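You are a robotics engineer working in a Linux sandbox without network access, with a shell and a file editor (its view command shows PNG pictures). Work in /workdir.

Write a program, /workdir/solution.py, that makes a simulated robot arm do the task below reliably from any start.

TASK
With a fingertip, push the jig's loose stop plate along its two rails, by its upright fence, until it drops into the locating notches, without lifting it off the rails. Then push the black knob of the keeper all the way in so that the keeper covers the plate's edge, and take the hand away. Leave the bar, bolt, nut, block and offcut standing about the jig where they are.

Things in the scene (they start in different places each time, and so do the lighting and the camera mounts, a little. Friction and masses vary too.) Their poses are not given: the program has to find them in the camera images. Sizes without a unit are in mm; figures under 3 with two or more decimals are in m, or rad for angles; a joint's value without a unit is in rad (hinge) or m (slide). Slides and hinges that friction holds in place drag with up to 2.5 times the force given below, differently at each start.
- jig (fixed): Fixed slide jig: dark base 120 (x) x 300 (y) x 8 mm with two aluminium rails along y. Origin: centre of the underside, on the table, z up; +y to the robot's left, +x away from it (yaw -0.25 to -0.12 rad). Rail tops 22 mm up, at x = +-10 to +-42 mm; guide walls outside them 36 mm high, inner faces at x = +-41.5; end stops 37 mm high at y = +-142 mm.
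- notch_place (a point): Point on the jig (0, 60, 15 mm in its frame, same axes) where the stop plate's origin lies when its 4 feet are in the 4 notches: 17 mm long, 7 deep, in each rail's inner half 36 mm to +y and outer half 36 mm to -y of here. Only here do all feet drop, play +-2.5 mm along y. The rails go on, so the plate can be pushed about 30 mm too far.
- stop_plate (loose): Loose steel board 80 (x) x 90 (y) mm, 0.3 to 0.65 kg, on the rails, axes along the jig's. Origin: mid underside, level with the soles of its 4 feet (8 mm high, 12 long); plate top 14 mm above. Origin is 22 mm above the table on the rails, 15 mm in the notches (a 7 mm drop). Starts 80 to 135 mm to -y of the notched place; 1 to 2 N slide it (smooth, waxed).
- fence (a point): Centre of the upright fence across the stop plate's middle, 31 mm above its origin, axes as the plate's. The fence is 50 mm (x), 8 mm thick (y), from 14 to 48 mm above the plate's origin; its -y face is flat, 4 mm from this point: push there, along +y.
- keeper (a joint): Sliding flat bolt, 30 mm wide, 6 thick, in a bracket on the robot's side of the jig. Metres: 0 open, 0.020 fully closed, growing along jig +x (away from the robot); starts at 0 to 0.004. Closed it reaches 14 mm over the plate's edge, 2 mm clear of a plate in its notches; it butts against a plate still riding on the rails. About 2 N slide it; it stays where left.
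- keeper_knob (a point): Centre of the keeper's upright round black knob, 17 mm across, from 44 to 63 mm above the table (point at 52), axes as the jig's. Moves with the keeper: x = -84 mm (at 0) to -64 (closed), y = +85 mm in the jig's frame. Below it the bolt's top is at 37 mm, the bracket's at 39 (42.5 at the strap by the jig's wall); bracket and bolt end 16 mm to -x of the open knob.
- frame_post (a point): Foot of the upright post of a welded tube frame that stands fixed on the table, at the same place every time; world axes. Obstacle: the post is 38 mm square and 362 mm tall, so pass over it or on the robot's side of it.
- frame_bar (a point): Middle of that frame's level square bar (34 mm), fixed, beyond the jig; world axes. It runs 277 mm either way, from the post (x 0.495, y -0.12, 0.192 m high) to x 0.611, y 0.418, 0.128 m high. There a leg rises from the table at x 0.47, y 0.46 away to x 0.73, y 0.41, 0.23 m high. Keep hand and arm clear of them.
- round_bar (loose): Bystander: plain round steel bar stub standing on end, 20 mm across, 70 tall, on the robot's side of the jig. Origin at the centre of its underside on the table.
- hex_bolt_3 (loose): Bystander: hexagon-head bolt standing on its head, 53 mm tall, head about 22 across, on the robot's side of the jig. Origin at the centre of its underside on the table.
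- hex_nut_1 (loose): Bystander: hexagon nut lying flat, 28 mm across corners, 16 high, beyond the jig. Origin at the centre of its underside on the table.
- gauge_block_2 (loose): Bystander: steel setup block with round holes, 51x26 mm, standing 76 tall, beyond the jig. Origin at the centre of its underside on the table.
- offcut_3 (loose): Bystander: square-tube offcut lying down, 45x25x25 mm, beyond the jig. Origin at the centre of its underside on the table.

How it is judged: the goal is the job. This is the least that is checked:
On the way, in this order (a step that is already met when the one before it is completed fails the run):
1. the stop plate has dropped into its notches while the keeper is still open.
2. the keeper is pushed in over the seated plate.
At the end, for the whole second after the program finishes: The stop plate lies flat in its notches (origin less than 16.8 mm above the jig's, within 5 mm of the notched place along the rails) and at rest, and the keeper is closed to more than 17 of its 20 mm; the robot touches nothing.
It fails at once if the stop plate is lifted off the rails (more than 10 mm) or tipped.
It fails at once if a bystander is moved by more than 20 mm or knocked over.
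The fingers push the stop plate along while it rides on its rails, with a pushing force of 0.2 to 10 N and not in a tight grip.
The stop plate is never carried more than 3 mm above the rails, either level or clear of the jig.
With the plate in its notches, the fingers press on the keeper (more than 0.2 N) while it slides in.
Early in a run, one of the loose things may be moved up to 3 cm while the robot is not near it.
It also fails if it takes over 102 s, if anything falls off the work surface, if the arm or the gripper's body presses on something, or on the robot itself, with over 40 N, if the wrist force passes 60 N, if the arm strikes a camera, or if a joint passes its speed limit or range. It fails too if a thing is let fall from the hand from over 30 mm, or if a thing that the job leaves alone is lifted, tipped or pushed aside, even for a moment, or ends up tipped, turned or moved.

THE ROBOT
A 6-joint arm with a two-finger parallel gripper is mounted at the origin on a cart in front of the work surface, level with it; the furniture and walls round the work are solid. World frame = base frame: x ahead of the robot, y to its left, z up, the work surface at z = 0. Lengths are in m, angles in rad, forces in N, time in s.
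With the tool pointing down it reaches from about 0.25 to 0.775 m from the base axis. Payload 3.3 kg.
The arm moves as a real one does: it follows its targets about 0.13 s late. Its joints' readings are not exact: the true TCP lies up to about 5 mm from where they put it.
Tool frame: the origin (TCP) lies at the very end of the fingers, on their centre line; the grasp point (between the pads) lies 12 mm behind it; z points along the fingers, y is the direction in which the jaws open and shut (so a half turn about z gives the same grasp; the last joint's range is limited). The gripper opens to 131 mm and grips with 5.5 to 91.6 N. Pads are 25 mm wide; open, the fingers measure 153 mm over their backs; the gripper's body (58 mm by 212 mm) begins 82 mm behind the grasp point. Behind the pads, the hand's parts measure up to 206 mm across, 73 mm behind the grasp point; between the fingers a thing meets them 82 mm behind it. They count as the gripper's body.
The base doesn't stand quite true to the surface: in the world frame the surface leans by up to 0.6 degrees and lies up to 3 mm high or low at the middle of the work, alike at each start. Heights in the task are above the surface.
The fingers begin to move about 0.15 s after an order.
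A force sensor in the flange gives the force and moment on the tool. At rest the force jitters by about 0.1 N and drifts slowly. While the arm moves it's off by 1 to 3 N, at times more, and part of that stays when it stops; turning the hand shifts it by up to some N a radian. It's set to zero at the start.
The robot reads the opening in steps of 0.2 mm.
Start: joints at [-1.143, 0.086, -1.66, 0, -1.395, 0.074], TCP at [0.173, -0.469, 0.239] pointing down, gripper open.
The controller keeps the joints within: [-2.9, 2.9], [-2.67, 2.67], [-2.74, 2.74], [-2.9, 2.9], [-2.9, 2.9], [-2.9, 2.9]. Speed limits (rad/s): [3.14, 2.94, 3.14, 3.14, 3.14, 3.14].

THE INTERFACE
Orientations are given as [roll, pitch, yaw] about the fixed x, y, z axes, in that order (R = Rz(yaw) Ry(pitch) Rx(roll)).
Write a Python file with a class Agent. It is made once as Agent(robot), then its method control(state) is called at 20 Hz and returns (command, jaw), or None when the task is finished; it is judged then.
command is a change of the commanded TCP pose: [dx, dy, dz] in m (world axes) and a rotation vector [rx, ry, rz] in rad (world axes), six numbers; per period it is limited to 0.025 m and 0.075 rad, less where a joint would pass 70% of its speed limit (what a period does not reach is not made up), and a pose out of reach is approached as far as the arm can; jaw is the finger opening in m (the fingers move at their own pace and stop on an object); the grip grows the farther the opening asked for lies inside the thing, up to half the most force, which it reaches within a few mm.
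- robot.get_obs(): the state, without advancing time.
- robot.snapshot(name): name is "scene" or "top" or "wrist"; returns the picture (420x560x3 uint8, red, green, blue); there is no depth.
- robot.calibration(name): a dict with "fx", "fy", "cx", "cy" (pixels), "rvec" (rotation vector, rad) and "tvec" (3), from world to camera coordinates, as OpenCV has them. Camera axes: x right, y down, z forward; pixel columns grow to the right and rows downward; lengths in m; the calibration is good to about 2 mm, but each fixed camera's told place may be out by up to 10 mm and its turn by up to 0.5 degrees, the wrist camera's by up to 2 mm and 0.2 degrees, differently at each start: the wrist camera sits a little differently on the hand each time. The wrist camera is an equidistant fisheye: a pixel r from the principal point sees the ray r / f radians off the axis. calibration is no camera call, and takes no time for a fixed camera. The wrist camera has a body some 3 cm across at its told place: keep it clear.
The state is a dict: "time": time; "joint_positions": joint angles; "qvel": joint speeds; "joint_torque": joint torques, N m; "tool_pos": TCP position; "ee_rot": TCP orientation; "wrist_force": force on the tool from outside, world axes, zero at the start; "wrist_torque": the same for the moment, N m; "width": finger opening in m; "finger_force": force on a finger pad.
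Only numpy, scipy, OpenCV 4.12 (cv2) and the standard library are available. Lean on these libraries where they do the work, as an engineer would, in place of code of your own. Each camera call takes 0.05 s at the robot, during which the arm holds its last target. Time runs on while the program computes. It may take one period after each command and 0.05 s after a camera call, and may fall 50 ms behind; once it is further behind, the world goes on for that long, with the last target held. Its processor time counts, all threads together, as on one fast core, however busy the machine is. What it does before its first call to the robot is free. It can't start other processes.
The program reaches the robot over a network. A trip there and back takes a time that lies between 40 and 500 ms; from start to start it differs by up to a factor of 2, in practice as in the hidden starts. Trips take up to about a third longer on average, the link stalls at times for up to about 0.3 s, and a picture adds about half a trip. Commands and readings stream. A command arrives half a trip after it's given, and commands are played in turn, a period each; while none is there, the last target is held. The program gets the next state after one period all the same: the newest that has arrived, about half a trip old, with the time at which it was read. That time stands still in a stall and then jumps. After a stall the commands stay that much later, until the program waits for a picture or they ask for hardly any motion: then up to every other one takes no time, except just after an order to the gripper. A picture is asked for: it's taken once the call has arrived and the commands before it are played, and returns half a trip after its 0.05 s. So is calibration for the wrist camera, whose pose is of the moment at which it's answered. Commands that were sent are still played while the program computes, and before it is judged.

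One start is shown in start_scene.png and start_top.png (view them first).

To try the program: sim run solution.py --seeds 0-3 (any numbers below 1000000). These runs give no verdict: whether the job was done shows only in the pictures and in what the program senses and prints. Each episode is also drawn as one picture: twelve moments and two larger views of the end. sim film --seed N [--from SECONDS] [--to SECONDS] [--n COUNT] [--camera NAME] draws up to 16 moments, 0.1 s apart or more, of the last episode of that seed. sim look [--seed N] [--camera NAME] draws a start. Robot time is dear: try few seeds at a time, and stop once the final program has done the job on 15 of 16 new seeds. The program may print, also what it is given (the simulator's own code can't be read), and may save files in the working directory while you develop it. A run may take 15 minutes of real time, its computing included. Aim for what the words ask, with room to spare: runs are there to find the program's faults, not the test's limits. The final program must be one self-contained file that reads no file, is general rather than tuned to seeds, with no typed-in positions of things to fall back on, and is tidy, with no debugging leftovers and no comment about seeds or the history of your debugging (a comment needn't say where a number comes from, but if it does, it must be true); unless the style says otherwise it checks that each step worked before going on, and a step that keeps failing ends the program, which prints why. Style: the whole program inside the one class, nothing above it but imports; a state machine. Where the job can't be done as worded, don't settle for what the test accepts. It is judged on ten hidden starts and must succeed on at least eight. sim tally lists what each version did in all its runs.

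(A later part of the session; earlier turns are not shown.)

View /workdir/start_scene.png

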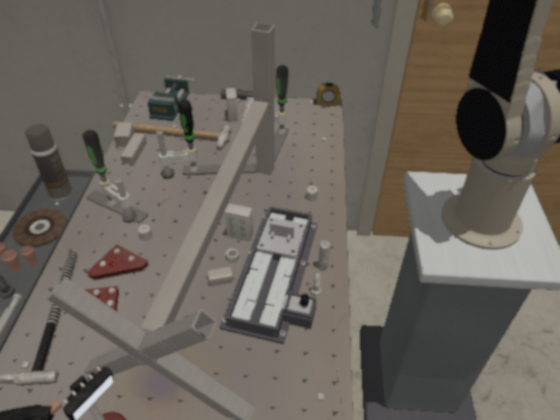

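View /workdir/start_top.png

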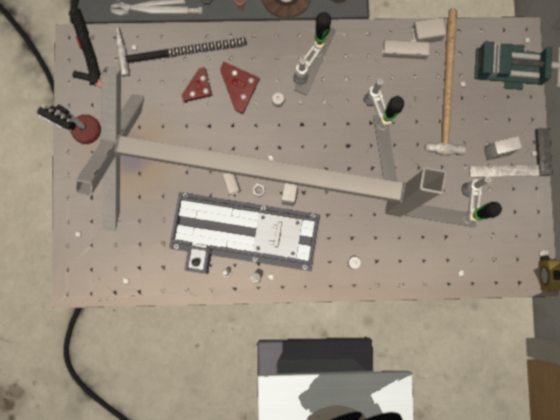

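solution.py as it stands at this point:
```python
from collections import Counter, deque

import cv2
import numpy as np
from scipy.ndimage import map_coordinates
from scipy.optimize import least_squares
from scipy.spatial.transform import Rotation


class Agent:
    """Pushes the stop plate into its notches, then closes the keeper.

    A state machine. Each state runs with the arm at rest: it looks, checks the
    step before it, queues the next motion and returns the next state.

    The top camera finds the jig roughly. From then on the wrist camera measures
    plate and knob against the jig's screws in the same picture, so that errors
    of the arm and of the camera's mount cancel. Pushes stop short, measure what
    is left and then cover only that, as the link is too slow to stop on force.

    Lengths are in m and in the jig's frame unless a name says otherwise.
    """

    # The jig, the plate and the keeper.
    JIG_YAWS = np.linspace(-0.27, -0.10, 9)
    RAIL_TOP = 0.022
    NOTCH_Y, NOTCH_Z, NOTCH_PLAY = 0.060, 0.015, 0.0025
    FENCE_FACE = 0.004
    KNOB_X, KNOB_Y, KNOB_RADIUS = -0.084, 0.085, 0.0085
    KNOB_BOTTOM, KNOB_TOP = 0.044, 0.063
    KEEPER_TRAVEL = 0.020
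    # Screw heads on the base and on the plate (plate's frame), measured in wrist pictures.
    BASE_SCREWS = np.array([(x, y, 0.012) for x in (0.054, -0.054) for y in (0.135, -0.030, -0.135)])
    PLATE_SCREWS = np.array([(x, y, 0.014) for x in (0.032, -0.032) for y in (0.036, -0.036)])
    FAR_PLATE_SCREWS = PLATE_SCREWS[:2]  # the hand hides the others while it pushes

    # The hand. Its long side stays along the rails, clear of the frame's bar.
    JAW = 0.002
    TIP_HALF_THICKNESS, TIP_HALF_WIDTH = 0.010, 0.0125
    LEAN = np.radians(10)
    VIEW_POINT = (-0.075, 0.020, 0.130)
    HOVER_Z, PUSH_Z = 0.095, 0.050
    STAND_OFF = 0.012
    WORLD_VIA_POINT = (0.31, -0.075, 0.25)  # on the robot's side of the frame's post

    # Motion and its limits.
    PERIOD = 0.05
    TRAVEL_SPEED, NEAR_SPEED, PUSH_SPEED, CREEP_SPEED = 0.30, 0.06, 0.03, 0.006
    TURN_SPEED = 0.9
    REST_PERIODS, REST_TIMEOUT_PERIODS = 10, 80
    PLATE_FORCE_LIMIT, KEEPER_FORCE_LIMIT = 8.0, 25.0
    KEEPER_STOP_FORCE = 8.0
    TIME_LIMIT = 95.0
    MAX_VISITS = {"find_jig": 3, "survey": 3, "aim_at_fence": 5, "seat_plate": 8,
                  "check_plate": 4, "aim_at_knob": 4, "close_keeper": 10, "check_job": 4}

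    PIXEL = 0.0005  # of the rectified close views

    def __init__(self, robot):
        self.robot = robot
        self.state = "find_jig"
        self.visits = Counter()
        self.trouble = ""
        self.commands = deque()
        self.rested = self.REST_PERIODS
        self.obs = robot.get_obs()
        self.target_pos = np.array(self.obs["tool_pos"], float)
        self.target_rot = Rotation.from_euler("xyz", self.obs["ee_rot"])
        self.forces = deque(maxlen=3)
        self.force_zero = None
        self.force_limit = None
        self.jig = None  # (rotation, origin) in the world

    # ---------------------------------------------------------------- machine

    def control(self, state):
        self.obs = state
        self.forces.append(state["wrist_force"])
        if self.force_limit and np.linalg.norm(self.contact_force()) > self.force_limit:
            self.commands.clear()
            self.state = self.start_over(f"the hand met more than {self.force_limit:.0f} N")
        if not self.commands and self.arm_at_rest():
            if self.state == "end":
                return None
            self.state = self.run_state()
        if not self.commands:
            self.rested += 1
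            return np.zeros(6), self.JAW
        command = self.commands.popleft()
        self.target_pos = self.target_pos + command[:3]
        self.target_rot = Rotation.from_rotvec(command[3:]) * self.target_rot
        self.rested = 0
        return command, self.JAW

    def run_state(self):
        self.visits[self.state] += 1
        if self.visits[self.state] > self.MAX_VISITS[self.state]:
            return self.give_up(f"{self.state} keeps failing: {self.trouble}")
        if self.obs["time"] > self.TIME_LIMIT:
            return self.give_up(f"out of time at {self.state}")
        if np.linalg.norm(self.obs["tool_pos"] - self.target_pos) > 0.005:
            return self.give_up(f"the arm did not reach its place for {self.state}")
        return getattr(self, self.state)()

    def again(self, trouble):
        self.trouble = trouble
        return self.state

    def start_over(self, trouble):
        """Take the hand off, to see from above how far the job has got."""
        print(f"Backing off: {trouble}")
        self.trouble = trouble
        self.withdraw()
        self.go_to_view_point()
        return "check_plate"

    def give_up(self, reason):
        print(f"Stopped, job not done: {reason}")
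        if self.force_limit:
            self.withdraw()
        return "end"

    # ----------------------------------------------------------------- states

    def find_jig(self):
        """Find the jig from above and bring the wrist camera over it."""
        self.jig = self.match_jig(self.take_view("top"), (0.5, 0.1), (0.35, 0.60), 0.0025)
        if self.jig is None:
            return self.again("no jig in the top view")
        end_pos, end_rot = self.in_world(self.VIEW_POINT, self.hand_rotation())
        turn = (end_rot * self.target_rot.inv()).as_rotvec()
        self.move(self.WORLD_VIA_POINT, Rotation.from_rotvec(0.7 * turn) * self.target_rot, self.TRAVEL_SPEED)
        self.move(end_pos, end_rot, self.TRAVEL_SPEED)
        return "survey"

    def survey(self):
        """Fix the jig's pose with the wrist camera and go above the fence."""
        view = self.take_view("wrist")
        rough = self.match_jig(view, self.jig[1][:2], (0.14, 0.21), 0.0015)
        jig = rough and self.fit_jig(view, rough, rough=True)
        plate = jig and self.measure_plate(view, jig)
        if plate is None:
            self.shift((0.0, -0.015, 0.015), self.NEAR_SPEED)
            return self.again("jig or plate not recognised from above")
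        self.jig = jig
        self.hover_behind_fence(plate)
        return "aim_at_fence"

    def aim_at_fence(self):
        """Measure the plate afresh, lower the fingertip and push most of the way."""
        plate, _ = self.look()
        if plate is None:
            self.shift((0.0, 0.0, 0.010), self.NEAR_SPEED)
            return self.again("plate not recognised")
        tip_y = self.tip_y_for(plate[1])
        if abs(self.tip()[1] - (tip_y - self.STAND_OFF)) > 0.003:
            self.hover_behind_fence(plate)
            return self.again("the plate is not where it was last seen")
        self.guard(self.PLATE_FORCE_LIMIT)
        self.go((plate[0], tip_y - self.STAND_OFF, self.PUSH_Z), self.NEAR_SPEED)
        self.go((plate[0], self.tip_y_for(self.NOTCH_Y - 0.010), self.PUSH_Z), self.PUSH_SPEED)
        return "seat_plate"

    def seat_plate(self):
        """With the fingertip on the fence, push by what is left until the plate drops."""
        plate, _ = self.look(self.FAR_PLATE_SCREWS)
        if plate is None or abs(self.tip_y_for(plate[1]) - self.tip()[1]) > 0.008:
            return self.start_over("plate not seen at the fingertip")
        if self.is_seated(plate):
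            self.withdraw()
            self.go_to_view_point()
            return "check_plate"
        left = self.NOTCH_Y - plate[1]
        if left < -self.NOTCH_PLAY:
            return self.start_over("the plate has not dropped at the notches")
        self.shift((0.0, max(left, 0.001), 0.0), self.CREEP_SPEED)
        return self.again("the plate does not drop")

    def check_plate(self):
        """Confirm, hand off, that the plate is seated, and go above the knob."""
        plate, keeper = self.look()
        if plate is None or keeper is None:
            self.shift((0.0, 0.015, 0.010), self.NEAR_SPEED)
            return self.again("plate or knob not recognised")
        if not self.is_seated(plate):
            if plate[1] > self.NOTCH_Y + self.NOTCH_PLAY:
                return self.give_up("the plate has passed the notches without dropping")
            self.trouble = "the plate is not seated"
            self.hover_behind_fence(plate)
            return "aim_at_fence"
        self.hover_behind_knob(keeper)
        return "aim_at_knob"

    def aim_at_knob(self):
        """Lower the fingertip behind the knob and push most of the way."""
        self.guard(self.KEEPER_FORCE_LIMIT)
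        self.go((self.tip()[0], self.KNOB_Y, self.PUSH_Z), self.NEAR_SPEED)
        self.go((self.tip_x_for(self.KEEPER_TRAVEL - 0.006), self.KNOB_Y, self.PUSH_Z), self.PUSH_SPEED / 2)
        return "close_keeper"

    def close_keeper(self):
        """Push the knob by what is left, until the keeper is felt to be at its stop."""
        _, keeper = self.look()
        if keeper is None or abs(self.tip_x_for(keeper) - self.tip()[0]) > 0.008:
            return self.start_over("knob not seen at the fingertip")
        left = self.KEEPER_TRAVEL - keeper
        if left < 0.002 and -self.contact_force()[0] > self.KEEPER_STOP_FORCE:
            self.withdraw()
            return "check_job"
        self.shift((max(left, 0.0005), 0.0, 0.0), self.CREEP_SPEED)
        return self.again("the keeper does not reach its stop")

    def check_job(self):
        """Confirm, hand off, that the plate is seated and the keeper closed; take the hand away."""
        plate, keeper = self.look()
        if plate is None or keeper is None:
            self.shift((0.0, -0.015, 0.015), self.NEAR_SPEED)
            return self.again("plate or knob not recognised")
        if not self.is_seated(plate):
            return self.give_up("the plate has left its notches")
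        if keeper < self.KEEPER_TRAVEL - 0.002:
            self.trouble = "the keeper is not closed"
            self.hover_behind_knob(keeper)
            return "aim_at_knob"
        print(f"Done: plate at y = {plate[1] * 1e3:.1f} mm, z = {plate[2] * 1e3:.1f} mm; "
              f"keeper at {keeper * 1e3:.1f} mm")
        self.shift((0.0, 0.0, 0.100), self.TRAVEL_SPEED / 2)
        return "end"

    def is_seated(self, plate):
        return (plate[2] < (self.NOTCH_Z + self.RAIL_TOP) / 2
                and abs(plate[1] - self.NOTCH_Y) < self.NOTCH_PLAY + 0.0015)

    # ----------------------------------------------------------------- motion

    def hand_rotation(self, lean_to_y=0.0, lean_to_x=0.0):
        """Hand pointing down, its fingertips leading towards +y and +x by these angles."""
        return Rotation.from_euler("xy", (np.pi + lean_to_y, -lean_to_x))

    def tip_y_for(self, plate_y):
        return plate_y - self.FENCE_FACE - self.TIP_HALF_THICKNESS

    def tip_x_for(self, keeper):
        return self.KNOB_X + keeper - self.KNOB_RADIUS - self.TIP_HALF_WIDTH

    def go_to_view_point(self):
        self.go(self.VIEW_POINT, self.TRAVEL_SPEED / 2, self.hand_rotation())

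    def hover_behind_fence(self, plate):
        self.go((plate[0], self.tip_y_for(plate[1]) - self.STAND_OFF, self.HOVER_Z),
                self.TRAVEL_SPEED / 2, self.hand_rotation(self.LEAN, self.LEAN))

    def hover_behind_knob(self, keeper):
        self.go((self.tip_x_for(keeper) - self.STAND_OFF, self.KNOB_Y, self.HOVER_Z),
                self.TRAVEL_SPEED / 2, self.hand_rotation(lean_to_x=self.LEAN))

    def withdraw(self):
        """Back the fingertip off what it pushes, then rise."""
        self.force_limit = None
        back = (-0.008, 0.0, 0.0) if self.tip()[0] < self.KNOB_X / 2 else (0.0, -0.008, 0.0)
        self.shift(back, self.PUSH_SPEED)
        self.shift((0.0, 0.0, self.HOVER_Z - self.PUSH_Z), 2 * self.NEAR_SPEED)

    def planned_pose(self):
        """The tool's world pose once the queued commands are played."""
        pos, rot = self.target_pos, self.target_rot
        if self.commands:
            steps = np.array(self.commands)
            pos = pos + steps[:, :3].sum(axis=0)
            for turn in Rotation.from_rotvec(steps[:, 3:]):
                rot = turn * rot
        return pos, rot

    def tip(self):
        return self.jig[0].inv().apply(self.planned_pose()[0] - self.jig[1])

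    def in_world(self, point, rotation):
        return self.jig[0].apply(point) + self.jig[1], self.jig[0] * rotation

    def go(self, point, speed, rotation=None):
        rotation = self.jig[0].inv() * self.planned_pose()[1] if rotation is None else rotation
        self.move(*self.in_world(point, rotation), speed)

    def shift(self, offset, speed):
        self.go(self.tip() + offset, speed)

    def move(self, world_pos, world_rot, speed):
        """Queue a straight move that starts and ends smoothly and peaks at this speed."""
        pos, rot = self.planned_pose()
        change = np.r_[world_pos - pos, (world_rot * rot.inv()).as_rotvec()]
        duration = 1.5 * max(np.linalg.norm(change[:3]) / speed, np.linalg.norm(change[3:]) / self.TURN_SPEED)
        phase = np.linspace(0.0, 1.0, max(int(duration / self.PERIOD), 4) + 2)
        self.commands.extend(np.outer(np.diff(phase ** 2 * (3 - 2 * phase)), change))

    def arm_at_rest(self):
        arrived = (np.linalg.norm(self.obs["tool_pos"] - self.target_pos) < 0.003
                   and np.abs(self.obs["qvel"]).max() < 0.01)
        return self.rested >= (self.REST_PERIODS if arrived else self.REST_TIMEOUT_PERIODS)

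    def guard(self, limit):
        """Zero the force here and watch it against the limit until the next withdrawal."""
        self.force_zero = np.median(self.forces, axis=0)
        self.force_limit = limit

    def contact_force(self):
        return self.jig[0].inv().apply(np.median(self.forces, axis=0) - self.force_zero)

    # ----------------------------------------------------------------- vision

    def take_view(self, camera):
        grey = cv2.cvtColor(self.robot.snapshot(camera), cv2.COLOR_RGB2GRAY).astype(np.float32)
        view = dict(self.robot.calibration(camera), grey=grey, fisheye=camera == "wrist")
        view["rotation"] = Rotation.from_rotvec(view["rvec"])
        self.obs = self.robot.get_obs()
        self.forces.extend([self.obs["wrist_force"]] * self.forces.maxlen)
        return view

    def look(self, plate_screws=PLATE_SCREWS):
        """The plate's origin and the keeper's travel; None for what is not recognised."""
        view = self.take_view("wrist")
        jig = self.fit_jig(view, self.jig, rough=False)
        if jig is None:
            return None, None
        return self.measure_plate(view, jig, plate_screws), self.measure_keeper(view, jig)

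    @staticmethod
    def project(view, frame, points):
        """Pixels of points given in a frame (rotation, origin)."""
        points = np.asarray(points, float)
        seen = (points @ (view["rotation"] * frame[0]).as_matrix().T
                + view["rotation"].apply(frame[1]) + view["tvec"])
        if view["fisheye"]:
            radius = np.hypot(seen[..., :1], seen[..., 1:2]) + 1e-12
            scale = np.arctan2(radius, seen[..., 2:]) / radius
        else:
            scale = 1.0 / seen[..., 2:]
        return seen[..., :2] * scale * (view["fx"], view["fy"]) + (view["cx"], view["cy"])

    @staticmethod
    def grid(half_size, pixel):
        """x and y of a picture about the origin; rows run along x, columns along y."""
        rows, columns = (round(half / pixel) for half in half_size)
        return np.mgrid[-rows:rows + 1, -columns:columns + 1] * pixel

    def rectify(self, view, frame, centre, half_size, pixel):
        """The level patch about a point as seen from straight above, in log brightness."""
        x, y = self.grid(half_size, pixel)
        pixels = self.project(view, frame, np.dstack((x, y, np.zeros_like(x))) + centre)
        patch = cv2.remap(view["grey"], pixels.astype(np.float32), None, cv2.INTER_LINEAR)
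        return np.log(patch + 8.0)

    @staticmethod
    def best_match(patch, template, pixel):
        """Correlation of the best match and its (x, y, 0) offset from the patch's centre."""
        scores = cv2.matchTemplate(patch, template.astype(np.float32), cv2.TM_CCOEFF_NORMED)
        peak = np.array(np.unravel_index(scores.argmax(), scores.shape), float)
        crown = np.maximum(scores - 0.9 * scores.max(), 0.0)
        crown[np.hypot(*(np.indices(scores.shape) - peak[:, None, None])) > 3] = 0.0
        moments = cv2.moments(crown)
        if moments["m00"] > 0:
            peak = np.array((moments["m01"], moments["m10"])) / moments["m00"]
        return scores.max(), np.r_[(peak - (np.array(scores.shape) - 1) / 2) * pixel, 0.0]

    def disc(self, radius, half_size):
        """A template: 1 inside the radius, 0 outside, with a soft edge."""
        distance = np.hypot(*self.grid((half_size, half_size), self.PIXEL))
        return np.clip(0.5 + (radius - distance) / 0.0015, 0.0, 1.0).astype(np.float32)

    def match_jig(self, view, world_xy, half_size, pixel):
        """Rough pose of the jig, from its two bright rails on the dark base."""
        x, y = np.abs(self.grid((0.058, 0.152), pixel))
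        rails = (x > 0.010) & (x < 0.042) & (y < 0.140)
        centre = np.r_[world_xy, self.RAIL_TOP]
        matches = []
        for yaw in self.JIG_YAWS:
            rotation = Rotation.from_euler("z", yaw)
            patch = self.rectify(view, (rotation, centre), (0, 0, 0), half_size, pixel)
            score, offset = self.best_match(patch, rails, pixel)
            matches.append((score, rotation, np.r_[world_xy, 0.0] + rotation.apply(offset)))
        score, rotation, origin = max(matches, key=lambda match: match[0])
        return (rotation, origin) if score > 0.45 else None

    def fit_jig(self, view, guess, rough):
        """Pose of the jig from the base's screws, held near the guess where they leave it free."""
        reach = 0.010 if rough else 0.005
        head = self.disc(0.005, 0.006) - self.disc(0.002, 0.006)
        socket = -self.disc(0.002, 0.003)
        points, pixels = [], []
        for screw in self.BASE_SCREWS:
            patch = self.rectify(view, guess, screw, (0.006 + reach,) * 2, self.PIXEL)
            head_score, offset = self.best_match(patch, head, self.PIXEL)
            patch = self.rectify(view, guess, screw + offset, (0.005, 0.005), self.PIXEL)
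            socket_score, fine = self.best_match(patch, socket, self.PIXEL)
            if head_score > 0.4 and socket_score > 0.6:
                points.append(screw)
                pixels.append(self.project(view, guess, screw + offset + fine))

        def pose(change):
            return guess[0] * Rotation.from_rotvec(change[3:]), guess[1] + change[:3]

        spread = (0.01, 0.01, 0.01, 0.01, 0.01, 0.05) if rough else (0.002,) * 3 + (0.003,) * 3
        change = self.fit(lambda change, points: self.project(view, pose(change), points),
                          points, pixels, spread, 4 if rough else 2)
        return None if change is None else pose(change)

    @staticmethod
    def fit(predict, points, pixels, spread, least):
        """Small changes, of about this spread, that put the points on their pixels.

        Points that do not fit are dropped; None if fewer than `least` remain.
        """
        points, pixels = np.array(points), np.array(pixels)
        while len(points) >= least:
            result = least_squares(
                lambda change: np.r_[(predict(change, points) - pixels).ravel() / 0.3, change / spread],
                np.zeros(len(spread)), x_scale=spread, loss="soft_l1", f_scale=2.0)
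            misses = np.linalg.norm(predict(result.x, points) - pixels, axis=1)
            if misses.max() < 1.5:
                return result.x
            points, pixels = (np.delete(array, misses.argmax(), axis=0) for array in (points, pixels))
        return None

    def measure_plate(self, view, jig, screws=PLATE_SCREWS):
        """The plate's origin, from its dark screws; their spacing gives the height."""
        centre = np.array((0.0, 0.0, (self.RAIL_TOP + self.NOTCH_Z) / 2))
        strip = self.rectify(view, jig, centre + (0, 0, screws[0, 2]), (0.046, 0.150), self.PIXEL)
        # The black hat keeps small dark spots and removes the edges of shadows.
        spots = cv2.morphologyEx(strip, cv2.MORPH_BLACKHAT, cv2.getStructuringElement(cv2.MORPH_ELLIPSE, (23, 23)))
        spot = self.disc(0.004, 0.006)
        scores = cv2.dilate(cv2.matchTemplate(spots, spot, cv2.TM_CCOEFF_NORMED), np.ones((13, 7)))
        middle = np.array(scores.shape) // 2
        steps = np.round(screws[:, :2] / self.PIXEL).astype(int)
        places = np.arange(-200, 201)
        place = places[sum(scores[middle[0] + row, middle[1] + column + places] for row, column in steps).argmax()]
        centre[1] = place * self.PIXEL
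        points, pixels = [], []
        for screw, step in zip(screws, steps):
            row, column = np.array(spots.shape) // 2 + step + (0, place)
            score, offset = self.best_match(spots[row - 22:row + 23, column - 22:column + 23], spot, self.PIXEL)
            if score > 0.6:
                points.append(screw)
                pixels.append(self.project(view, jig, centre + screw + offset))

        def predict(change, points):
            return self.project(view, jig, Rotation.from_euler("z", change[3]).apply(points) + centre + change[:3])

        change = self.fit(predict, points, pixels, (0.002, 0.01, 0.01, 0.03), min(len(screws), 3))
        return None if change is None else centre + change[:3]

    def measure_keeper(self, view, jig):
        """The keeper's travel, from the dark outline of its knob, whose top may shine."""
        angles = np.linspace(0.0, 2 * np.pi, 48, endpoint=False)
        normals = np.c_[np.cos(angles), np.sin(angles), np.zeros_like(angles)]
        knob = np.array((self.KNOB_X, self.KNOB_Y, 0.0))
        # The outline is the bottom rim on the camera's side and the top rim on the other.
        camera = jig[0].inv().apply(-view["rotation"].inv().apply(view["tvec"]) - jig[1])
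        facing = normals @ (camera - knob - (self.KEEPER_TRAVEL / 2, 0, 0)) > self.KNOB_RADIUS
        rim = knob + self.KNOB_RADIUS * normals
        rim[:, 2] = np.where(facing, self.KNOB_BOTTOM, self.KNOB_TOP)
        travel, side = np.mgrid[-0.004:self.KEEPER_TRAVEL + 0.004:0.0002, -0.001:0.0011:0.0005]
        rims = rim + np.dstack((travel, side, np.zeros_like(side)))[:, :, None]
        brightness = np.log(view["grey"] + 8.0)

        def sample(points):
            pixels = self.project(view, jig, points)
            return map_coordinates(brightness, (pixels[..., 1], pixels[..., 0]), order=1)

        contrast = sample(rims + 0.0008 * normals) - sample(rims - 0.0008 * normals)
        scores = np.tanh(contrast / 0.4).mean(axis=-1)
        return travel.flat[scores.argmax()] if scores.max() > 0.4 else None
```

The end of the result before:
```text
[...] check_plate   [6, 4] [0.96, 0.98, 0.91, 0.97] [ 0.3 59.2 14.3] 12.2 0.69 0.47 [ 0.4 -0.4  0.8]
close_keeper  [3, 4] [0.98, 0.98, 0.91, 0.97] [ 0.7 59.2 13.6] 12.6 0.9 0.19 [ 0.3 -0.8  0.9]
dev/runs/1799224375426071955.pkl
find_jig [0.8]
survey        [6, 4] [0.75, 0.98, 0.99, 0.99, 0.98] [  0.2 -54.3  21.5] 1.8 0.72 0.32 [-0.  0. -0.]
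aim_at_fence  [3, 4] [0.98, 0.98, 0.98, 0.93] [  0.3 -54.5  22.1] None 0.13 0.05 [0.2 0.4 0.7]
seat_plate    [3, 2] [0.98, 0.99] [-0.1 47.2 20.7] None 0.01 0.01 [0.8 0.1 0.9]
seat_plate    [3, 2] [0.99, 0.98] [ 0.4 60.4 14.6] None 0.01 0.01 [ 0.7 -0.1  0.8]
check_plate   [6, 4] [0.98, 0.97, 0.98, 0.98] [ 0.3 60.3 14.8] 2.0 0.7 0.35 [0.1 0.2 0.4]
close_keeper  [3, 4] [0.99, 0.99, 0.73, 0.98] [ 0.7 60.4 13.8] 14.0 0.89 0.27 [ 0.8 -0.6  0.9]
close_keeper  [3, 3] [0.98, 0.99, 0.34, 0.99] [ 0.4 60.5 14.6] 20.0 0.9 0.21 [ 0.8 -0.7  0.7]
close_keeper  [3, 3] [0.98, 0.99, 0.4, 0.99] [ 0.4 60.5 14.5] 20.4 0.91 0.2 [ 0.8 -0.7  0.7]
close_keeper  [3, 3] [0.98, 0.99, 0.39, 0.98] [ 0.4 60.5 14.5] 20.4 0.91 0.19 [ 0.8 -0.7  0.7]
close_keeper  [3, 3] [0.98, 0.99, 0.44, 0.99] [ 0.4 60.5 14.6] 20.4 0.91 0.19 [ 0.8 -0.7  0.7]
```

```bash
cd /workdir; sed -i 's/if score > 0.45 else None/if score > 0.35 else None/' solution.py; cat solution.py dev/wrap.py > dev/w.py; sim run dev/w.py --seeds 2-3;  sim run dev/w.py --seeds 5-6
```

```text
seed 2: ran (47.13 s, 0.18 s of it while the program computed)
  peaks (forces smoothed over 0.04 s; joint_speed as a share of its limit): {'wrist_N': 10.24, 'joint_speed': 0.26}
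  printed:
    8.9 aim_at_fence plate [  0.3 -35.6  22.4] keeper None tip [  0.  -60.8  95. ] F 
    16.5 seat_plate plate [ 0.2 46.7 20.5] keeper None tip [ 0.3 36.  50. ] F [ 0.2 -0.4  0.1]
    21.3 seat_plate plate [ 0.2 59.6 15.1] keeper None tip [ 0.3 49.3 50. ] F [-0.1 -1.  -0.2]
    25.0 check_plate plate [ 0.  59.6 14.9] keeper 0.8 tip [-75.  20. 130.] F 
    31.9 close_keeper plate [ 0.4 59.8 14. ] keeper 12.6 tip [-91.  85.  50.] F [-3.5  0.6  1.6]
    35.4 close_keeper plate [ 0.1 59.8 14.5] keeper 19.8 tip [-83.6  85.   50. ] F [-3.3  0.2  0.9]
    37.2 close_keeper plate [ 0.1 59.8 14.4] keeper 20.4 tip [-83.1  85.   50. ] F [-4.   0.4  1.7]
    39.0 close_keeper plate [ 0.1 59.8 14.3] keeper 20.4 tip [-82.6  85.   50. ] F [-6.   1.   2.7]
    40.8 close_keeper plate [ 0.1 59.8 14.4] keeper 20.4 tip [-82.1  85.   50. ] F [-9.3  0.1  4.4]
    43.6 check_job plate [ 0.2 59.8 14.8] keeper 20.6 tip [-90.1  85.   95. ] F 
    Done: plate at y = 59.8 mm, z = 14.8 mm; keeper at 20.6 mm
    jig [438.4 190.5   0.9] [-0.002  -0.0024 -0.2343]
    seat_plate min [-0.8 -1.6 -0.7] max [0.8 0.3 1.1]
    close_keeper min [-7.4 -0.2 -0.5] max [0.9 1.7 2.9]
seed 3: ran (46.13 s, 0.45 s of it while the program computed)
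  peaks (forces smoothed over 0.04 s; joint_speed as a share of its limit): {'wrist_N': 12.76, 'joint_speed': 0.26}
  printed:
    8.3 aim_at_fence plate [ -0.3 -51.3  21.8] keeper None tip [ -0.6 -77.1  95. ] F 
    16.5 seat_plate plate [-0.3 47.6 20.7] keeper None tip [-0.3 36.  50. ] F [ 1.1 -1.2  0. ]
    21.1 seat_plate plate [-0.2 59.9 15. ] keeper None tip [-0.3 48.4 50. ] F [ 0.5 -1.1  1.2]
    24.5 check_plate plate [-0.4 60.  14.7] keeper 0.2 tip [-75.  20. 130.] F 
    31.1 close_keeper plate [-0.1 60.1 14.3] keeper 14.6 tip [-91.  85.  50.] F [-2.9 -1.3  1.6]
    33.8 close_keeper plate [-0.  60.1 14.2] keeper 19.6 tip [-85.6  85.   50. ] F [-1.9 -0.6  1.2]
    35.4 close_keeper plate [-0.1 59.9 14.1] keeper 20.0 tip [-85.1  85.   50. ] F [-3.  -0.6  0.8]
    37.1 close_keeper plate [-0.1 60.2 14.3] keeper 20.4 tip [-84.6  85.   50. ] F [-3.1 -0.5  1. ]
    38.8 close_keeper plate [-0.1 60.  14.2] keeper 20.6 tip [-84.1  85.   50. ] F [-7.2 -1.3  3.4]
    40.3 close_keeper plate [-0.1 60.1 14.2] keeper 20.6 tip [-83.6  85.   50. ] F [-11.8  -1.2   6.5]
    42.8 check_job plate [-0.1 60.  14.3] keeper 20.8 tip [-91.6  85.   95. ] F 
    Done: plate at y = 60.0 mm, z = 14.3 mm; keeper at 20.8 mm
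    jig [435.9 184.9   2. ] [-0.0012 -0.0013 -0.1695]
    seat_plate min [-0.5 -2.1 -1. ] max [1.5 0.9 1.5]
    close_keeper min [-11.1  -1.6  -0.7] max [0.4 0.5 5.6]
seed 2 drawn, picture: /workdir/pics/film_12_2.png
seed 3 drawn, picture: /workdir/pics/film_12_3.png
2 run
seed 5: ran (50.08 s, 0.19 s of it while the program computed)
  peaks (forces smoothed over 0.04 s; joint_speed as a share of its limit): {'wrist_N': 9.7, 'joint_speed': 0.26}
  printed:
    10.1 aim_at_fence plate [ -0.2 -54.3  22. ] keeper None tip [ -0.6 -79.9  95. ] F 
    18.8 seat_plate plate [-0.3 46.7 21.1] keeper None tip [-0.2 36.  50. ] F [-0.1 -1.2 -0.8]
    24.0 seat_plate plate [-0.  60.1 14. ] keeper None tip [-0.2 49.3 50. ] F [-0.4 -0.8 -0.5]
    27.9 check_plate plate [-0.2 59.9 14.7] keeper 3.8 tip [-75.  20. 130.] F 
    34.7 close_keeper plate [-0.  59.8 14.3] keeper 15.6 tip [-91.  85.  50.] F [-1.8 -0.6  0.2]
    37.6 close_keeper plate [-0.1 59.9 14.4] keeper 20.0 tip [-86.6  85.   50. ] F [-2.   0.4  0.5]
    39.6 close_keeper plate [-0.  59.9 14.4] keeper 20.4 tip [-86.1  85.   50. ] F [-2.4  0.   0.7]
    41.6 close_keeper plate [ 0.  59.9 14.4] keeper 20.4 tip [-85.6  85.   50. ] F [-5.1 -0.2  1.2]
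    43.6 close_keeper plate [-0.  59.8 14.5] keeper 20.4 tip [-85.1  85.   50. ] F [-8.4 -1.2  4.4]
    46.5 check_job plate [-0.1 59.9 14.8] keeper 20.4 tip [-93.1  85.   95. ] F 
    Done: plate at y = 59.9 mm, z = 14.8 mm; keeper at 20.4 mm
    jig [454.6 240.7   0.5] [-0.0029 -0.0008 -0.2092]
    seat_plate min [-1.  -1.9 -1.3] max [1.  0.9 0.8]
    close_keeper min [-5.9 -0.6 -0.7] max [0.6 1.3 2.5]
seed 6: ran (41.87 s, 0.17 s of it while the program computed)
  peaks (forces smoothed over 0.04 s; joint_speed as a share of its limit): {'wrist_N': 9.87, 'joint_speed': 0.26}
  printed:
    8.2 aim_at_fence plate [  0.4 -40.4  21.9] keeper None tip [  0.2 -66.1  95. ] F 
    15.8 seat_plate plate [ 0.4 47.  21.1] keeper None tip [ 0.4 36.  50. ] F [ 0.2 -1.2 -0.3]
    20.5 seat_plate plate [ 0.4 59.7 15.2] keeper None tip [ 0.4 49.  50. ] F [ 1.  -1.6  0.3]
    23.8 check_plate plate [ 0.1 59.8 14.9] keeper 1.0 tip [-75.  20. 130.] F 
    30.3 close_keeper plate [ 0.6 59.9 13.9] keeper 13.8 tip [-91.  85.  50.] F [-2.5 -0.9  0.1]
    33.1 close_keeper plate [ 0.3 59.9 14.5] keeper 20.0 tip [-84.8  85.   50. ] F [-2.1 -0.4 -0.2]
    34.6 close_keeper plate [ 0.3 59.8 14.5] keeper 20.2 tip [-84.3  85.   50. ] F [-4.7 -1.   1.7]
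    36.1 close_keeper plate [ 0.3 59.9 14.5] keeper 20.2 tip [-83.8  85.   50. ] F [-9.5 -1.1  3.6]
    38.6 check_job plate [ 0.2 59.9 14.5] keeper 20.0 tip [-91.8  85.   95. ] F 
    Done: plate at y = 59.9 mm, z = 14.5 mm; keeper at 20.0 mm
    jig [446.8 195.1   2.6] [-0.0005 -0.0004 -0.1952]
    seat_plate min [-0.6 -2.6 -2.1] max [0.9 0.3 0.1]
    close_keeper min [-8.8 -1.3 -1.6] max [0.7 0.4 3.1]
seed 5 drawn, picture: /workdir/pics/film_14_5.png
seed 6 drawn, picture: /workdir/pics/film_14_6.png
2 run
```

```bash
cd /workdir; python3 - <<'E'
s=open('solution.py').read()
s=s.replace('aim_at_knob','push_knob').replace('aim_at_fence','push_fence').replace('TIME_LIMIT = 95.0','TIME_LIMIT = 90.0')
s=s.replace('(0.5, 0.1), (0.35, 0.60), 0.0025)','*self.WORLD_SEARCH_AREA, 0.0025)')
s=s.replace('''    PIXEL = 0.0005  # of the rectified close views
''','''    # Vision.
    WORLD_SEARCH_AREA = (0.5, 0.1), (0.35, 0.60)  # centre and half size of the work surface searched
    PIXEL = 0.0005  # of the rectified close views
''')
open('solution.py','w').write(s)
E
sed -n 55,215p solution.py; sim run solution.py --seeds 100-107
```

```text
                  "check_plate": 4, "push_knob": 4, "close_keeper": 10, "check_job": 4}

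    # Vision.
    WORLD_SEARCH_AREA = (0.5, 0.1), (0.35, 0.60)  # centre and half size of the work surface searched
    PIXEL = 0.0005  # of the rectified close views

    def __init__(self, robot):
        self.robot = robot
        self.state = "find_jig"
        self.visits = Counter()
        self.trouble = ""
        self.commands = deque()
        self.rested = self.REST_PERIODS
        self.obs = robot.get_obs()
        self.target_pos = np.array(self.obs["tool_pos"], float)
        self.target_rot = Rotation.from_euler("xyz", self.obs["ee_rot"])
        self.forces = deque(maxlen=3)
        self.force_zero = None
        self.force_limit = None
        self.jig = None  # (rotation, origin) in the world

    # ---------------------------------------------------------------- machine

    def control(self, state):
        self.obs = state
        self.forces.append(state["wrist_force"])
        if self.force_limit and np.linalg.norm(self.contact_force()) > self.force_limit:
            self.commands.clear()
            self.state = self.start_over(f"the hand met more than {self.force_limit:.0f} N")
        if not self.commands and self.arm_at_rest():
            if self.state == "end":
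                return None
            self.state = self.run_state()
        if not self.commands:
            self.rested += 1
            return np.zeros(6), self.JAW
        command = self.commands.popleft()
        self.target_pos = self.target_pos + command[:3]
        self.target_rot = Rotation.from_rotvec(command[3:]) * self.target_rot
        self.rested = 0
        return command, self.JAW

    def run_state(self):
        self.visits[self.state] += 1
        if self.visits[self.state] > self.MAX_VISITS[self.state]:
            return self.give_up(f"{self.state} keeps failing: {self.trouble}")
        if self.obs["time"] > self.TIME_LIMIT:
            return self.give_up(f"out of time at {self.state}")
        if np.linalg.norm(self.obs["tool_pos"] - self.target_pos) > 0.005:
            return self.give_up(f"the arm did not reach its place for {self.state}")
        return getattr(self, self.state)()

    def again(self, trouble):
        self.trouble = trouble
        return self.state

    def start_over(self, trouble):
        """Take the hand off, to see from above how far the job has got."""
        print(f"Backing off: {trouble}")
        self.trouble = trouble
        self.withdraw()
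        self.go_to_view_point()
        return "check_plate"

    def give_up(self, reason):
        print(f"Stopped, job not done: {reason}")
        if self.force_limit:
            self.withdraw()
        return "end"

    # ----------------------------------------------------------------- states

    def find_jig(self):
        """Find the jig from above and bring the wrist camera over it."""
        self.jig = self.match_jig(self.take_view("top"), *self.WORLD_SEARCH_AREA, 0.0025)
        if self.jig is None:
            return self.again("no jig in the top view")
        end_pos, end_rot = self.in_world(self.VIEW_POINT, self.hand_rotation())
        turn = (end_rot * self.target_rot.inv()).as_rotvec()
        self.move(self.WORLD_VIA_POINT, Rotation.from_rotvec(0.7 * turn) * self.target_rot, self.TRAVEL_SPEED)
        self.move(end_pos, end_rot, self.TRAVEL_SPEED)
        return "survey"

    def survey(self):
        """Fix the jig's pose with the wrist camera and go above the fence."""
        view = self.take_view("wrist")
        rough = self.match_jig(view, self.jig[1][:2], (0.14, 0.21), 0.0015)
        jig = rough and self.fit_jig(view, rough, rough=True)
        plate = jig and self.measure_plate(view, jig)
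        if plate is None:
            self.shift((0.0, -0.015, 0.015), self.NEAR_SPEED)
            return self.again("jig or plate not recognised from above")
        self.jig = jig
        self.hover_behind_fence(plate)
        return "push_fence"

    def push_fence(self):
        """Measure the plate afresh, lower the fingertip and push most of the way."""
        plate, _ = self.look()
        if plate is None:
            self.shift((0.0, 0.0, 0.010), self.NEAR_SPEED)
            return self.again("plate not recognised")
        tip_y = self.tip_y_for(plate[1])
        if abs(self.tip()[1] - (tip_y - self.STAND_OFF)) > 0.003:
            self.hover_behind_fence(plate)
            return self.again("the plate is not where it was last seen")
        self.guard(self.PLATE_FORCE_LIMIT)
        self.go((plate[0], tip_y - self.STAND_OFF, self.PUSH_Z), self.NEAR_SPEED)
        self.go((plate[0], self.tip_y_for(self.NOTCH_Y - 0.010), self.PUSH_Z), self.PUSH_SPEED)
        return "seat_plate"

    def seat_plate(self):
        """With the fingertip on the fence, push by what is left until the plate drops."""
        plate, _ = self.look(self.FAR_PLATE_SCREWS)
        if plate is None or abs(self.tip_y_for(plate[1]) - self.tip()[1]) > 0.008:
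            return self.start_over("plate not seen at the fingertip")
        if self.is_seated(plate):
            self.withdraw()
            self.go_to_view_point()
            return "check_plate"
        left = self.NOTCH_Y - plate[1]
        if left < -self.NOTCH_PLAY:
            return self.start_over("the plate has not dropped at the notches")
        self.shift((0.0, max(left, 0.001), 0.0), self.CREEP_SPEED)
        return self.again("the plate does not drop")

    def check_plate(self):
        """Confirm, hand off, that the plate is seated, and go above the knob."""
        plate, keeper = self.look()
        if plate is None or keeper is None:
            self.shift((0.0, 0.015, 0.010), self.NEAR_SPEED)
            return self.again("plate or knob not recognised")
        if not self.is_seated(plate):
            if plate[1] > self.NOTCH_Y + self.NOTCH_PLAY:
                return self.give_up("the plate has passed the notches without dropping")
            self.trouble = "the plate is not seated"
            self.hover_behind_fence(plate)
            return "push_fence"
        self.hover_behind_knob(keeper)
        return "push_knob"

    def push_knob(self):
        """Lower the fingertip behind the knob and push most of the way."""
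        self.guard(self.KEEPER_FORCE_LIMIT)
        self.go((self.tip()[0], self.KNOB_Y, self.PUSH_Z), self.NEAR_SPEED)
        self.go((self.tip_x_for(self.KEEPER_TRAVEL - 0.006), self.KNOB_Y, self.PUSH_Z), self.PUSH_SPEED / 2)
        return "close_keeper"

    def close_keeper(self):
        """Push the knob by what is left, until the keeper is felt to be at its stop."""
        _, keeper = self.look()
        if keeper is None or abs(self.tip_x_for(keeper) - self.tip()[0]) > 0.008:
            return self.start_over("knob not seen at the fingertip")
        left = self.KEEPER_TRAVEL - keeper
        if left < 0.002 and -self.contact_force()[0] > self.KEEPER_STOP_FORCE:
            self.withdraw()
            return "check_job"
        self.shift((max(left, 0.0005), 0.0, 0.0), self.CREEP_SPEED)
        return self.again("the keeper does not reach its stop")

    def check_job(self):
seed 100: ran (48.53 s, 0.21 s of it while the program computed)
  peaks (forces smoothed over 0.04 s; joint_speed as a share of its limit): {'wrist_N': 10.65, 'joint_speed': 0.26}
  printed:
    Done: plate at y = 60.3 mm, z = 14.7 mm; keeper at 20.0 mm
seed 101: ran (50.06 s, 0.29 s of it while the program computed)
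  peaks (forces smoothed over 0.04 s; joint_speed as a share of its limit): {'wrist_N': 9.66, 'joint_speed': 0.26}
  printed:
    Done: plate at y = 60.1 mm, z = 14.2 mm; keeper at 20.4 mm
seed 102: ran (45.89 s, 0.29 s of it while the program computed)
  peaks (forces smoothed over 0.04 s; joint_speed as a share of its limit): {'wrist_N': 10.11, 'joint_speed': 0.26}
  printed:
    Done: plate at y = 60.3 mm, z = 14.5 mm; keeper at 20.2 mm
seed 103: ran (52.72 s, 0.24 s of it while the program computed)
  peaks (forces smoothed over 0.04 s; joint_speed as a share of its limit): {'wrist_N': 11.21, 'joint_speed': 0.26}
  printed:
    Done: plate at y = 60.3 mm, z = 14.4 mm; keeper at 20.6 mm
seed 104: ran (45.2 s, 0.22 s of it while the program computed)
  peaks (forces smoothed over 0.04 s; joint_speed as a share of its limit): {'wrist_N': 13.88, 'joint_speed': 0.26}
  printed:
    Done: plate at y = 59.9 mm, z = 14.1 mm; keeper at 20.4 mm
seed 105: ran (47.05 s, 0.32 s of it while the program computed)
  peaks (forces smoothed over 0.04 s; joint_speed as a share of its limit): {'wrist_N': 11.29, 'joint_speed': 0.26}
  printed:
    Done: plate at y = 60.1 mm, z = 14.2 mm; keeper at 20.4 mm
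seed 106: ran (52.35 s, 0.21 s of it while the program computed)
  peaks (forces smoothed over 0.04 s; joint_speed as a share of its limit): {'wrist_N': 10.84, 'joint_speed': 0.26}
  printed:
    Done: plate at y = 59.7 mm, z = 14.2 mm; keeper at 20.4 mm
seed 107: ran (52.86 s, 0.23 s of it while the program computed)
  peaks (forces smoothed over 0.04 s; joint_speed as a share of its limit): {'wrist_N': 10.22, 'joint_speed': 0.26}
  printed:
    Done: plate at y = 59.9 mm, z = 14.5 mm; keeper at 20.2 mm
seed 100 drawn, picture: /workdir/pics/film_22_100.png
seed 101 drawn, picture: /workdir/pics/film_22_101.png
seed 102 drawn, picture: /workdir/pics/film_22_102.png
seed 103 drawn, picture: /workdir/pics/film_22_103.png
seed 104 drawn, picture: /workdir/pics/film_22_104.png
seed 105 drawn, picture: /workdir/pics/film_22_105.png
seed 106 drawn, picture: /workdir/pics/film_22_106.png
seed 107 drawn, picture: /workdir/pics/film_22_107.png
8 run
```

```bash
cd /workdir; sim run solution.py --seeds 108-115; sim tally; cat > dev/m.py <<'E'
import cv2,glob,numpy as np
ims=[]
for s in range(100,116):
    im=cv2.imread(glob.glob(f'pics/film_*_{s}.png')[0])
    ims.append(cv2.putText(cv2.resize(im[675:1000,100:500],None,fx=1.1,fy=1.1),str(s),(5,25),0,.8,(0,255,255),2))
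cv2.imwrite('dev/o.png',np.vstack([np.hstack(ims[i:i+4]) for i in range(0,16,4)]))
E
python3 dev/m.py
```

View /workdir/dev/o.png

```text
seed 108: ran (48.83 s, 0.49 s of it while the program computed)
  peaks (forces smoothed over 0.04 s; joint_speed as a share of its limit): {'wrist_N': 12.15, 'joint_speed': 0.26}
  printed:
    Done: plate at y = 60.0 mm, z = 14.2 mm; keeper at 20.4 mm
seed 109: ran (48.15 s, 0.19 s of it while the program computed)
  peaks (forces smoothed over 0.04 s; joint_speed as a share of its limit): {'wrist_N': 9.49, 'joint_speed': 0.26}
  printed:
    Done: plate at y = 60.3 mm, z = 14.4 mm; keeper at 20.2 mm
seed 110: ran (42.37 s, 0.39 s of it while the program computed)
  peaks (forces smoothed over 0.04 s; joint_speed as a share of its limit): {'wrist_N': 9.78, 'joint_speed': 0.26}
  printed:
    Done: plate at y = 59.3 mm, z = 14.9 mm; keeper at 20.2 mm
seed 111: ran (48.19 s, 0.21 s of it while the program computed)
  peaks (forces smoothed over 0.04 s; joint_speed as a share of its limit): {'wrist_N': 14.27, 'joint_speed': 0.26}
  printed:
    Done: plate at y = 59.9 mm, z = 14.6 mm; keeper at 20.4 mm
seed 112: ran (45.92 s, 0.5 s of it while the program computed)
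  peaks (forces smoothed over 0.04 s; joint_speed as a share of its limit): {'wrist_N': 11.23, 'joint_speed': 0.26}
  printed:
    Done: plate at y = 60.2 mm, z = 14.7 mm; keeper at 20.4 mm
seed 113: ran (45.91 s, 0.15 s of it while the program computed)
  peaks (forces smoothed over 0.04 s; joint_speed as a share of its limit): {'wrist_N': 11.35, 'joint_speed': 0.26}
  printed:
    Done: plate at y = 59.8 mm, z = 14.2 mm; keeper at 20.6 mm
seed 114: ran (47.8 s, 0.22 s of it while the program computed)
  peaks (forces smoothed over 0.04 s; joint_speed as a share of its limit): {'wrist_N': 10.06, 'joint_speed': 0.26}
  printed:
    Done: plate at y = 60.3 mm, z = 14.1 mm; keeper at 20.2 mm
seed 115: ran (51.56 s, 0.33 s of it while the program computed)
  peaks (forces smoothed over 0.04 s; joint_speed as a share of its limit): {'wrist_N': 9.32, 'joint_speed': 0.26}
  printed:
    Done: plate at y = 59.7 mm, z = 14.6 mm; keeper at 20.4 mm
seed 108 drawn, picture: /workdir/pics/film_30_108.png
seed 109 drawn, picture: /workdir/pics/film_30_109.png
seed 110 drawn, picture: /workdir/pics/film_30_110.png
seed 111 drawn, picture: /workdir/pics/film_30_111.png
seed 112 drawn, picture: /workdir/pics/film_30_112.png
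seed 113 drawn, picture: /workdir/pics/film_30_113.png
seed 114 drawn, picture: /workdir/pics/film_30_114.png
seed 115 drawn, picture: /workdir/pics/film_30_115.png
8 run
version 1, dev/p0.py: 4 runs, on seeds 0-3; peak wrist force 0 N, highest fall 0 mm, largest shift of a thing to be left alone 0 mm
version 2, dev/p1.py: 1 runs, on seeds 0; peak wrist force 2 N, highest fall 0 mm, largest shift of a thing to be left alone 0 mm
version 3, dev/w.py: 1 runs, on seeds 0; peak wrist force 12 N, highest fall 1 mm, largest shift of a thing to be left alone 0 mm
version 4, dev/w.py: 4 runs, on seeds 1-4; peak wrist force 13 N, highest fall 2 mm, largest shift of a thing to be left alone 0 mm
version 5, dev/w.py: 4 runs, on seeds 2-3,5-6; peak wrist force 13 N, highest fall 2 mm, largest shift of a thing to be left alone 0 mm
version 6, solution.py as it stands: 16 runs, on seeds 100-115; peak wrist force 14 N, highest fall 2 mm, largest shift of a thing to be left alone 0 mm
```

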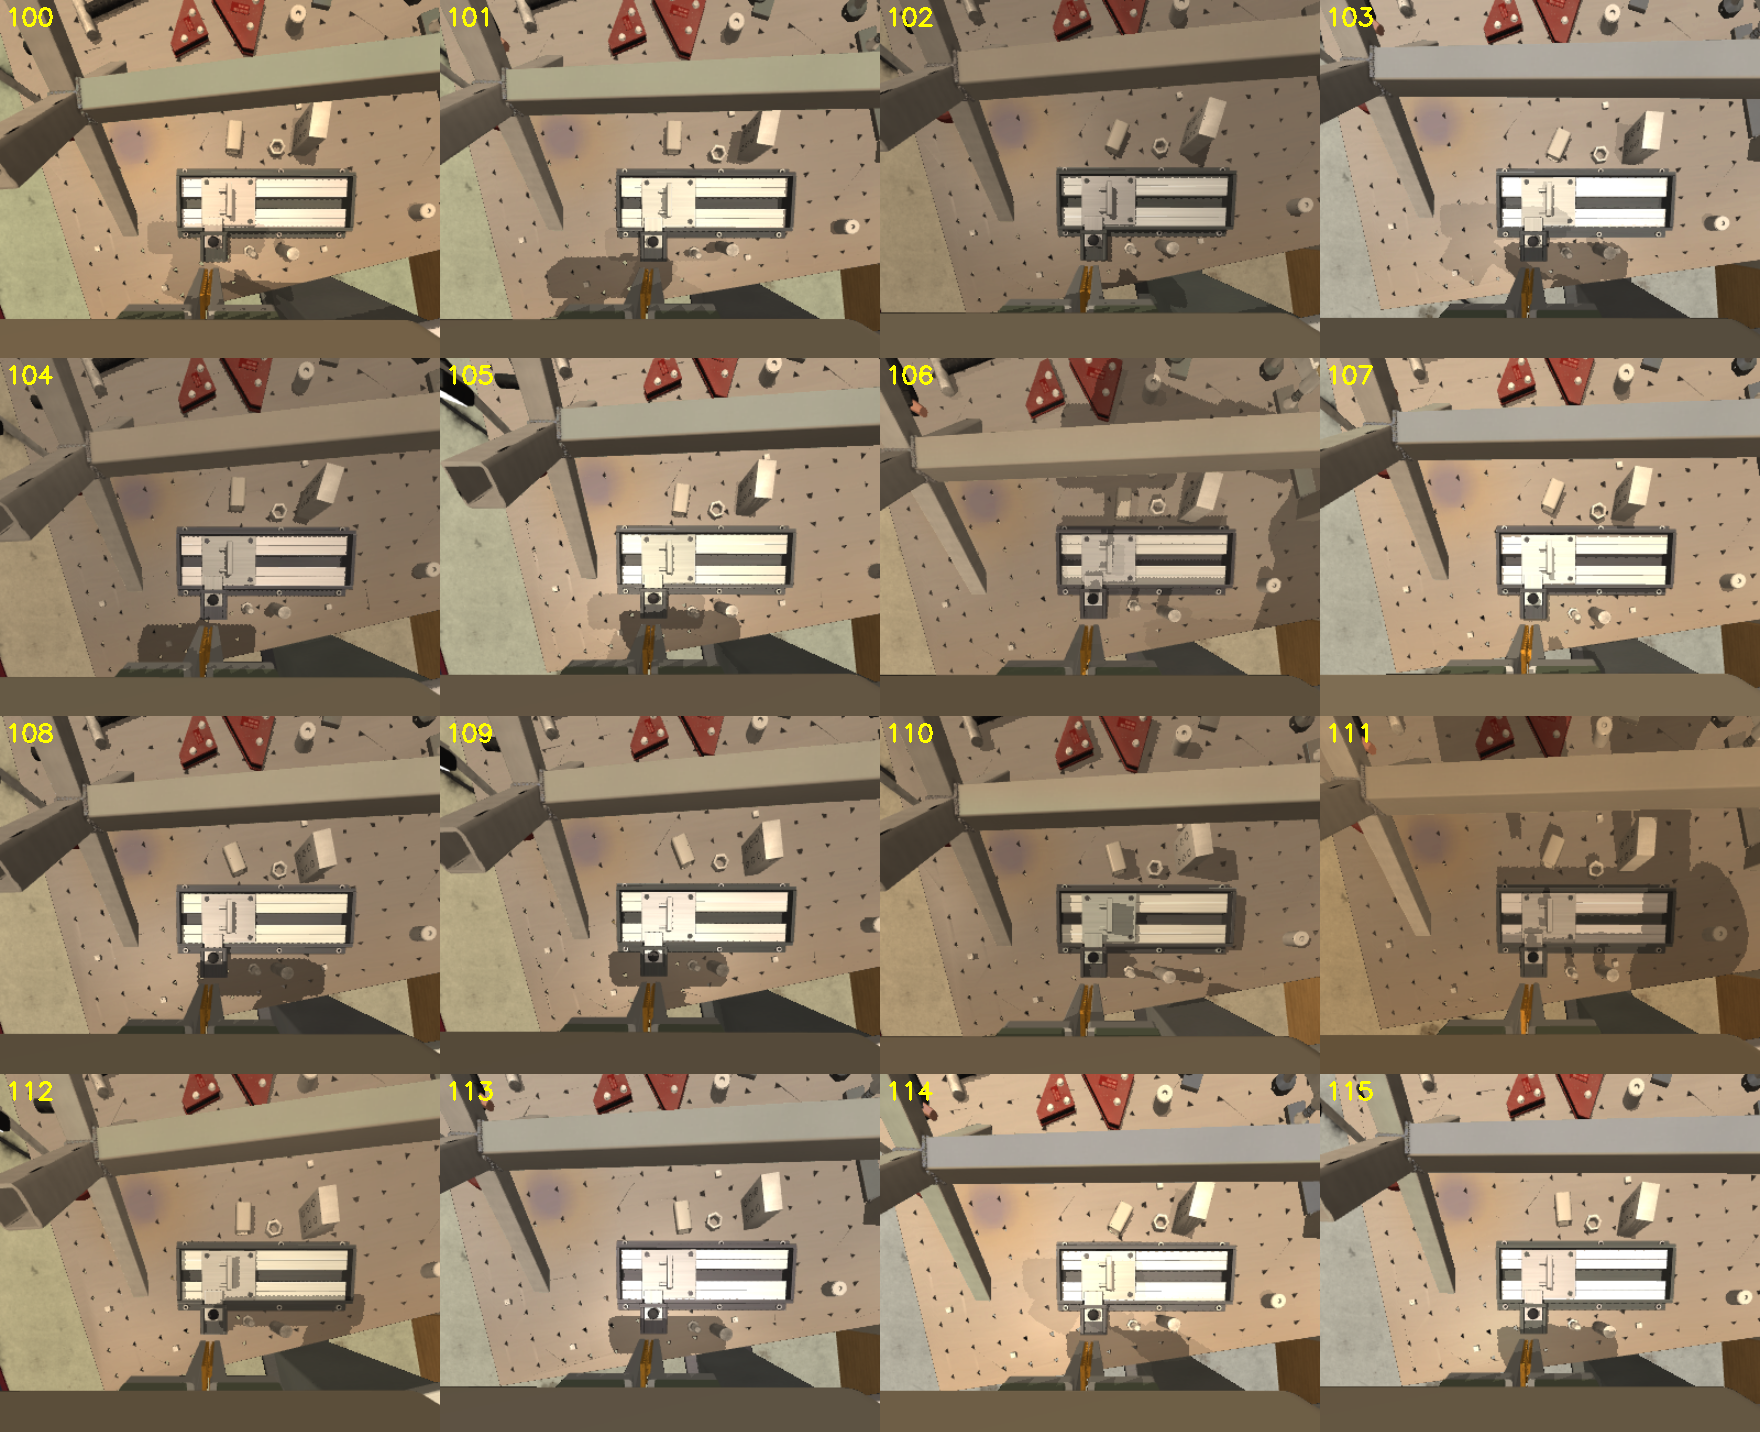

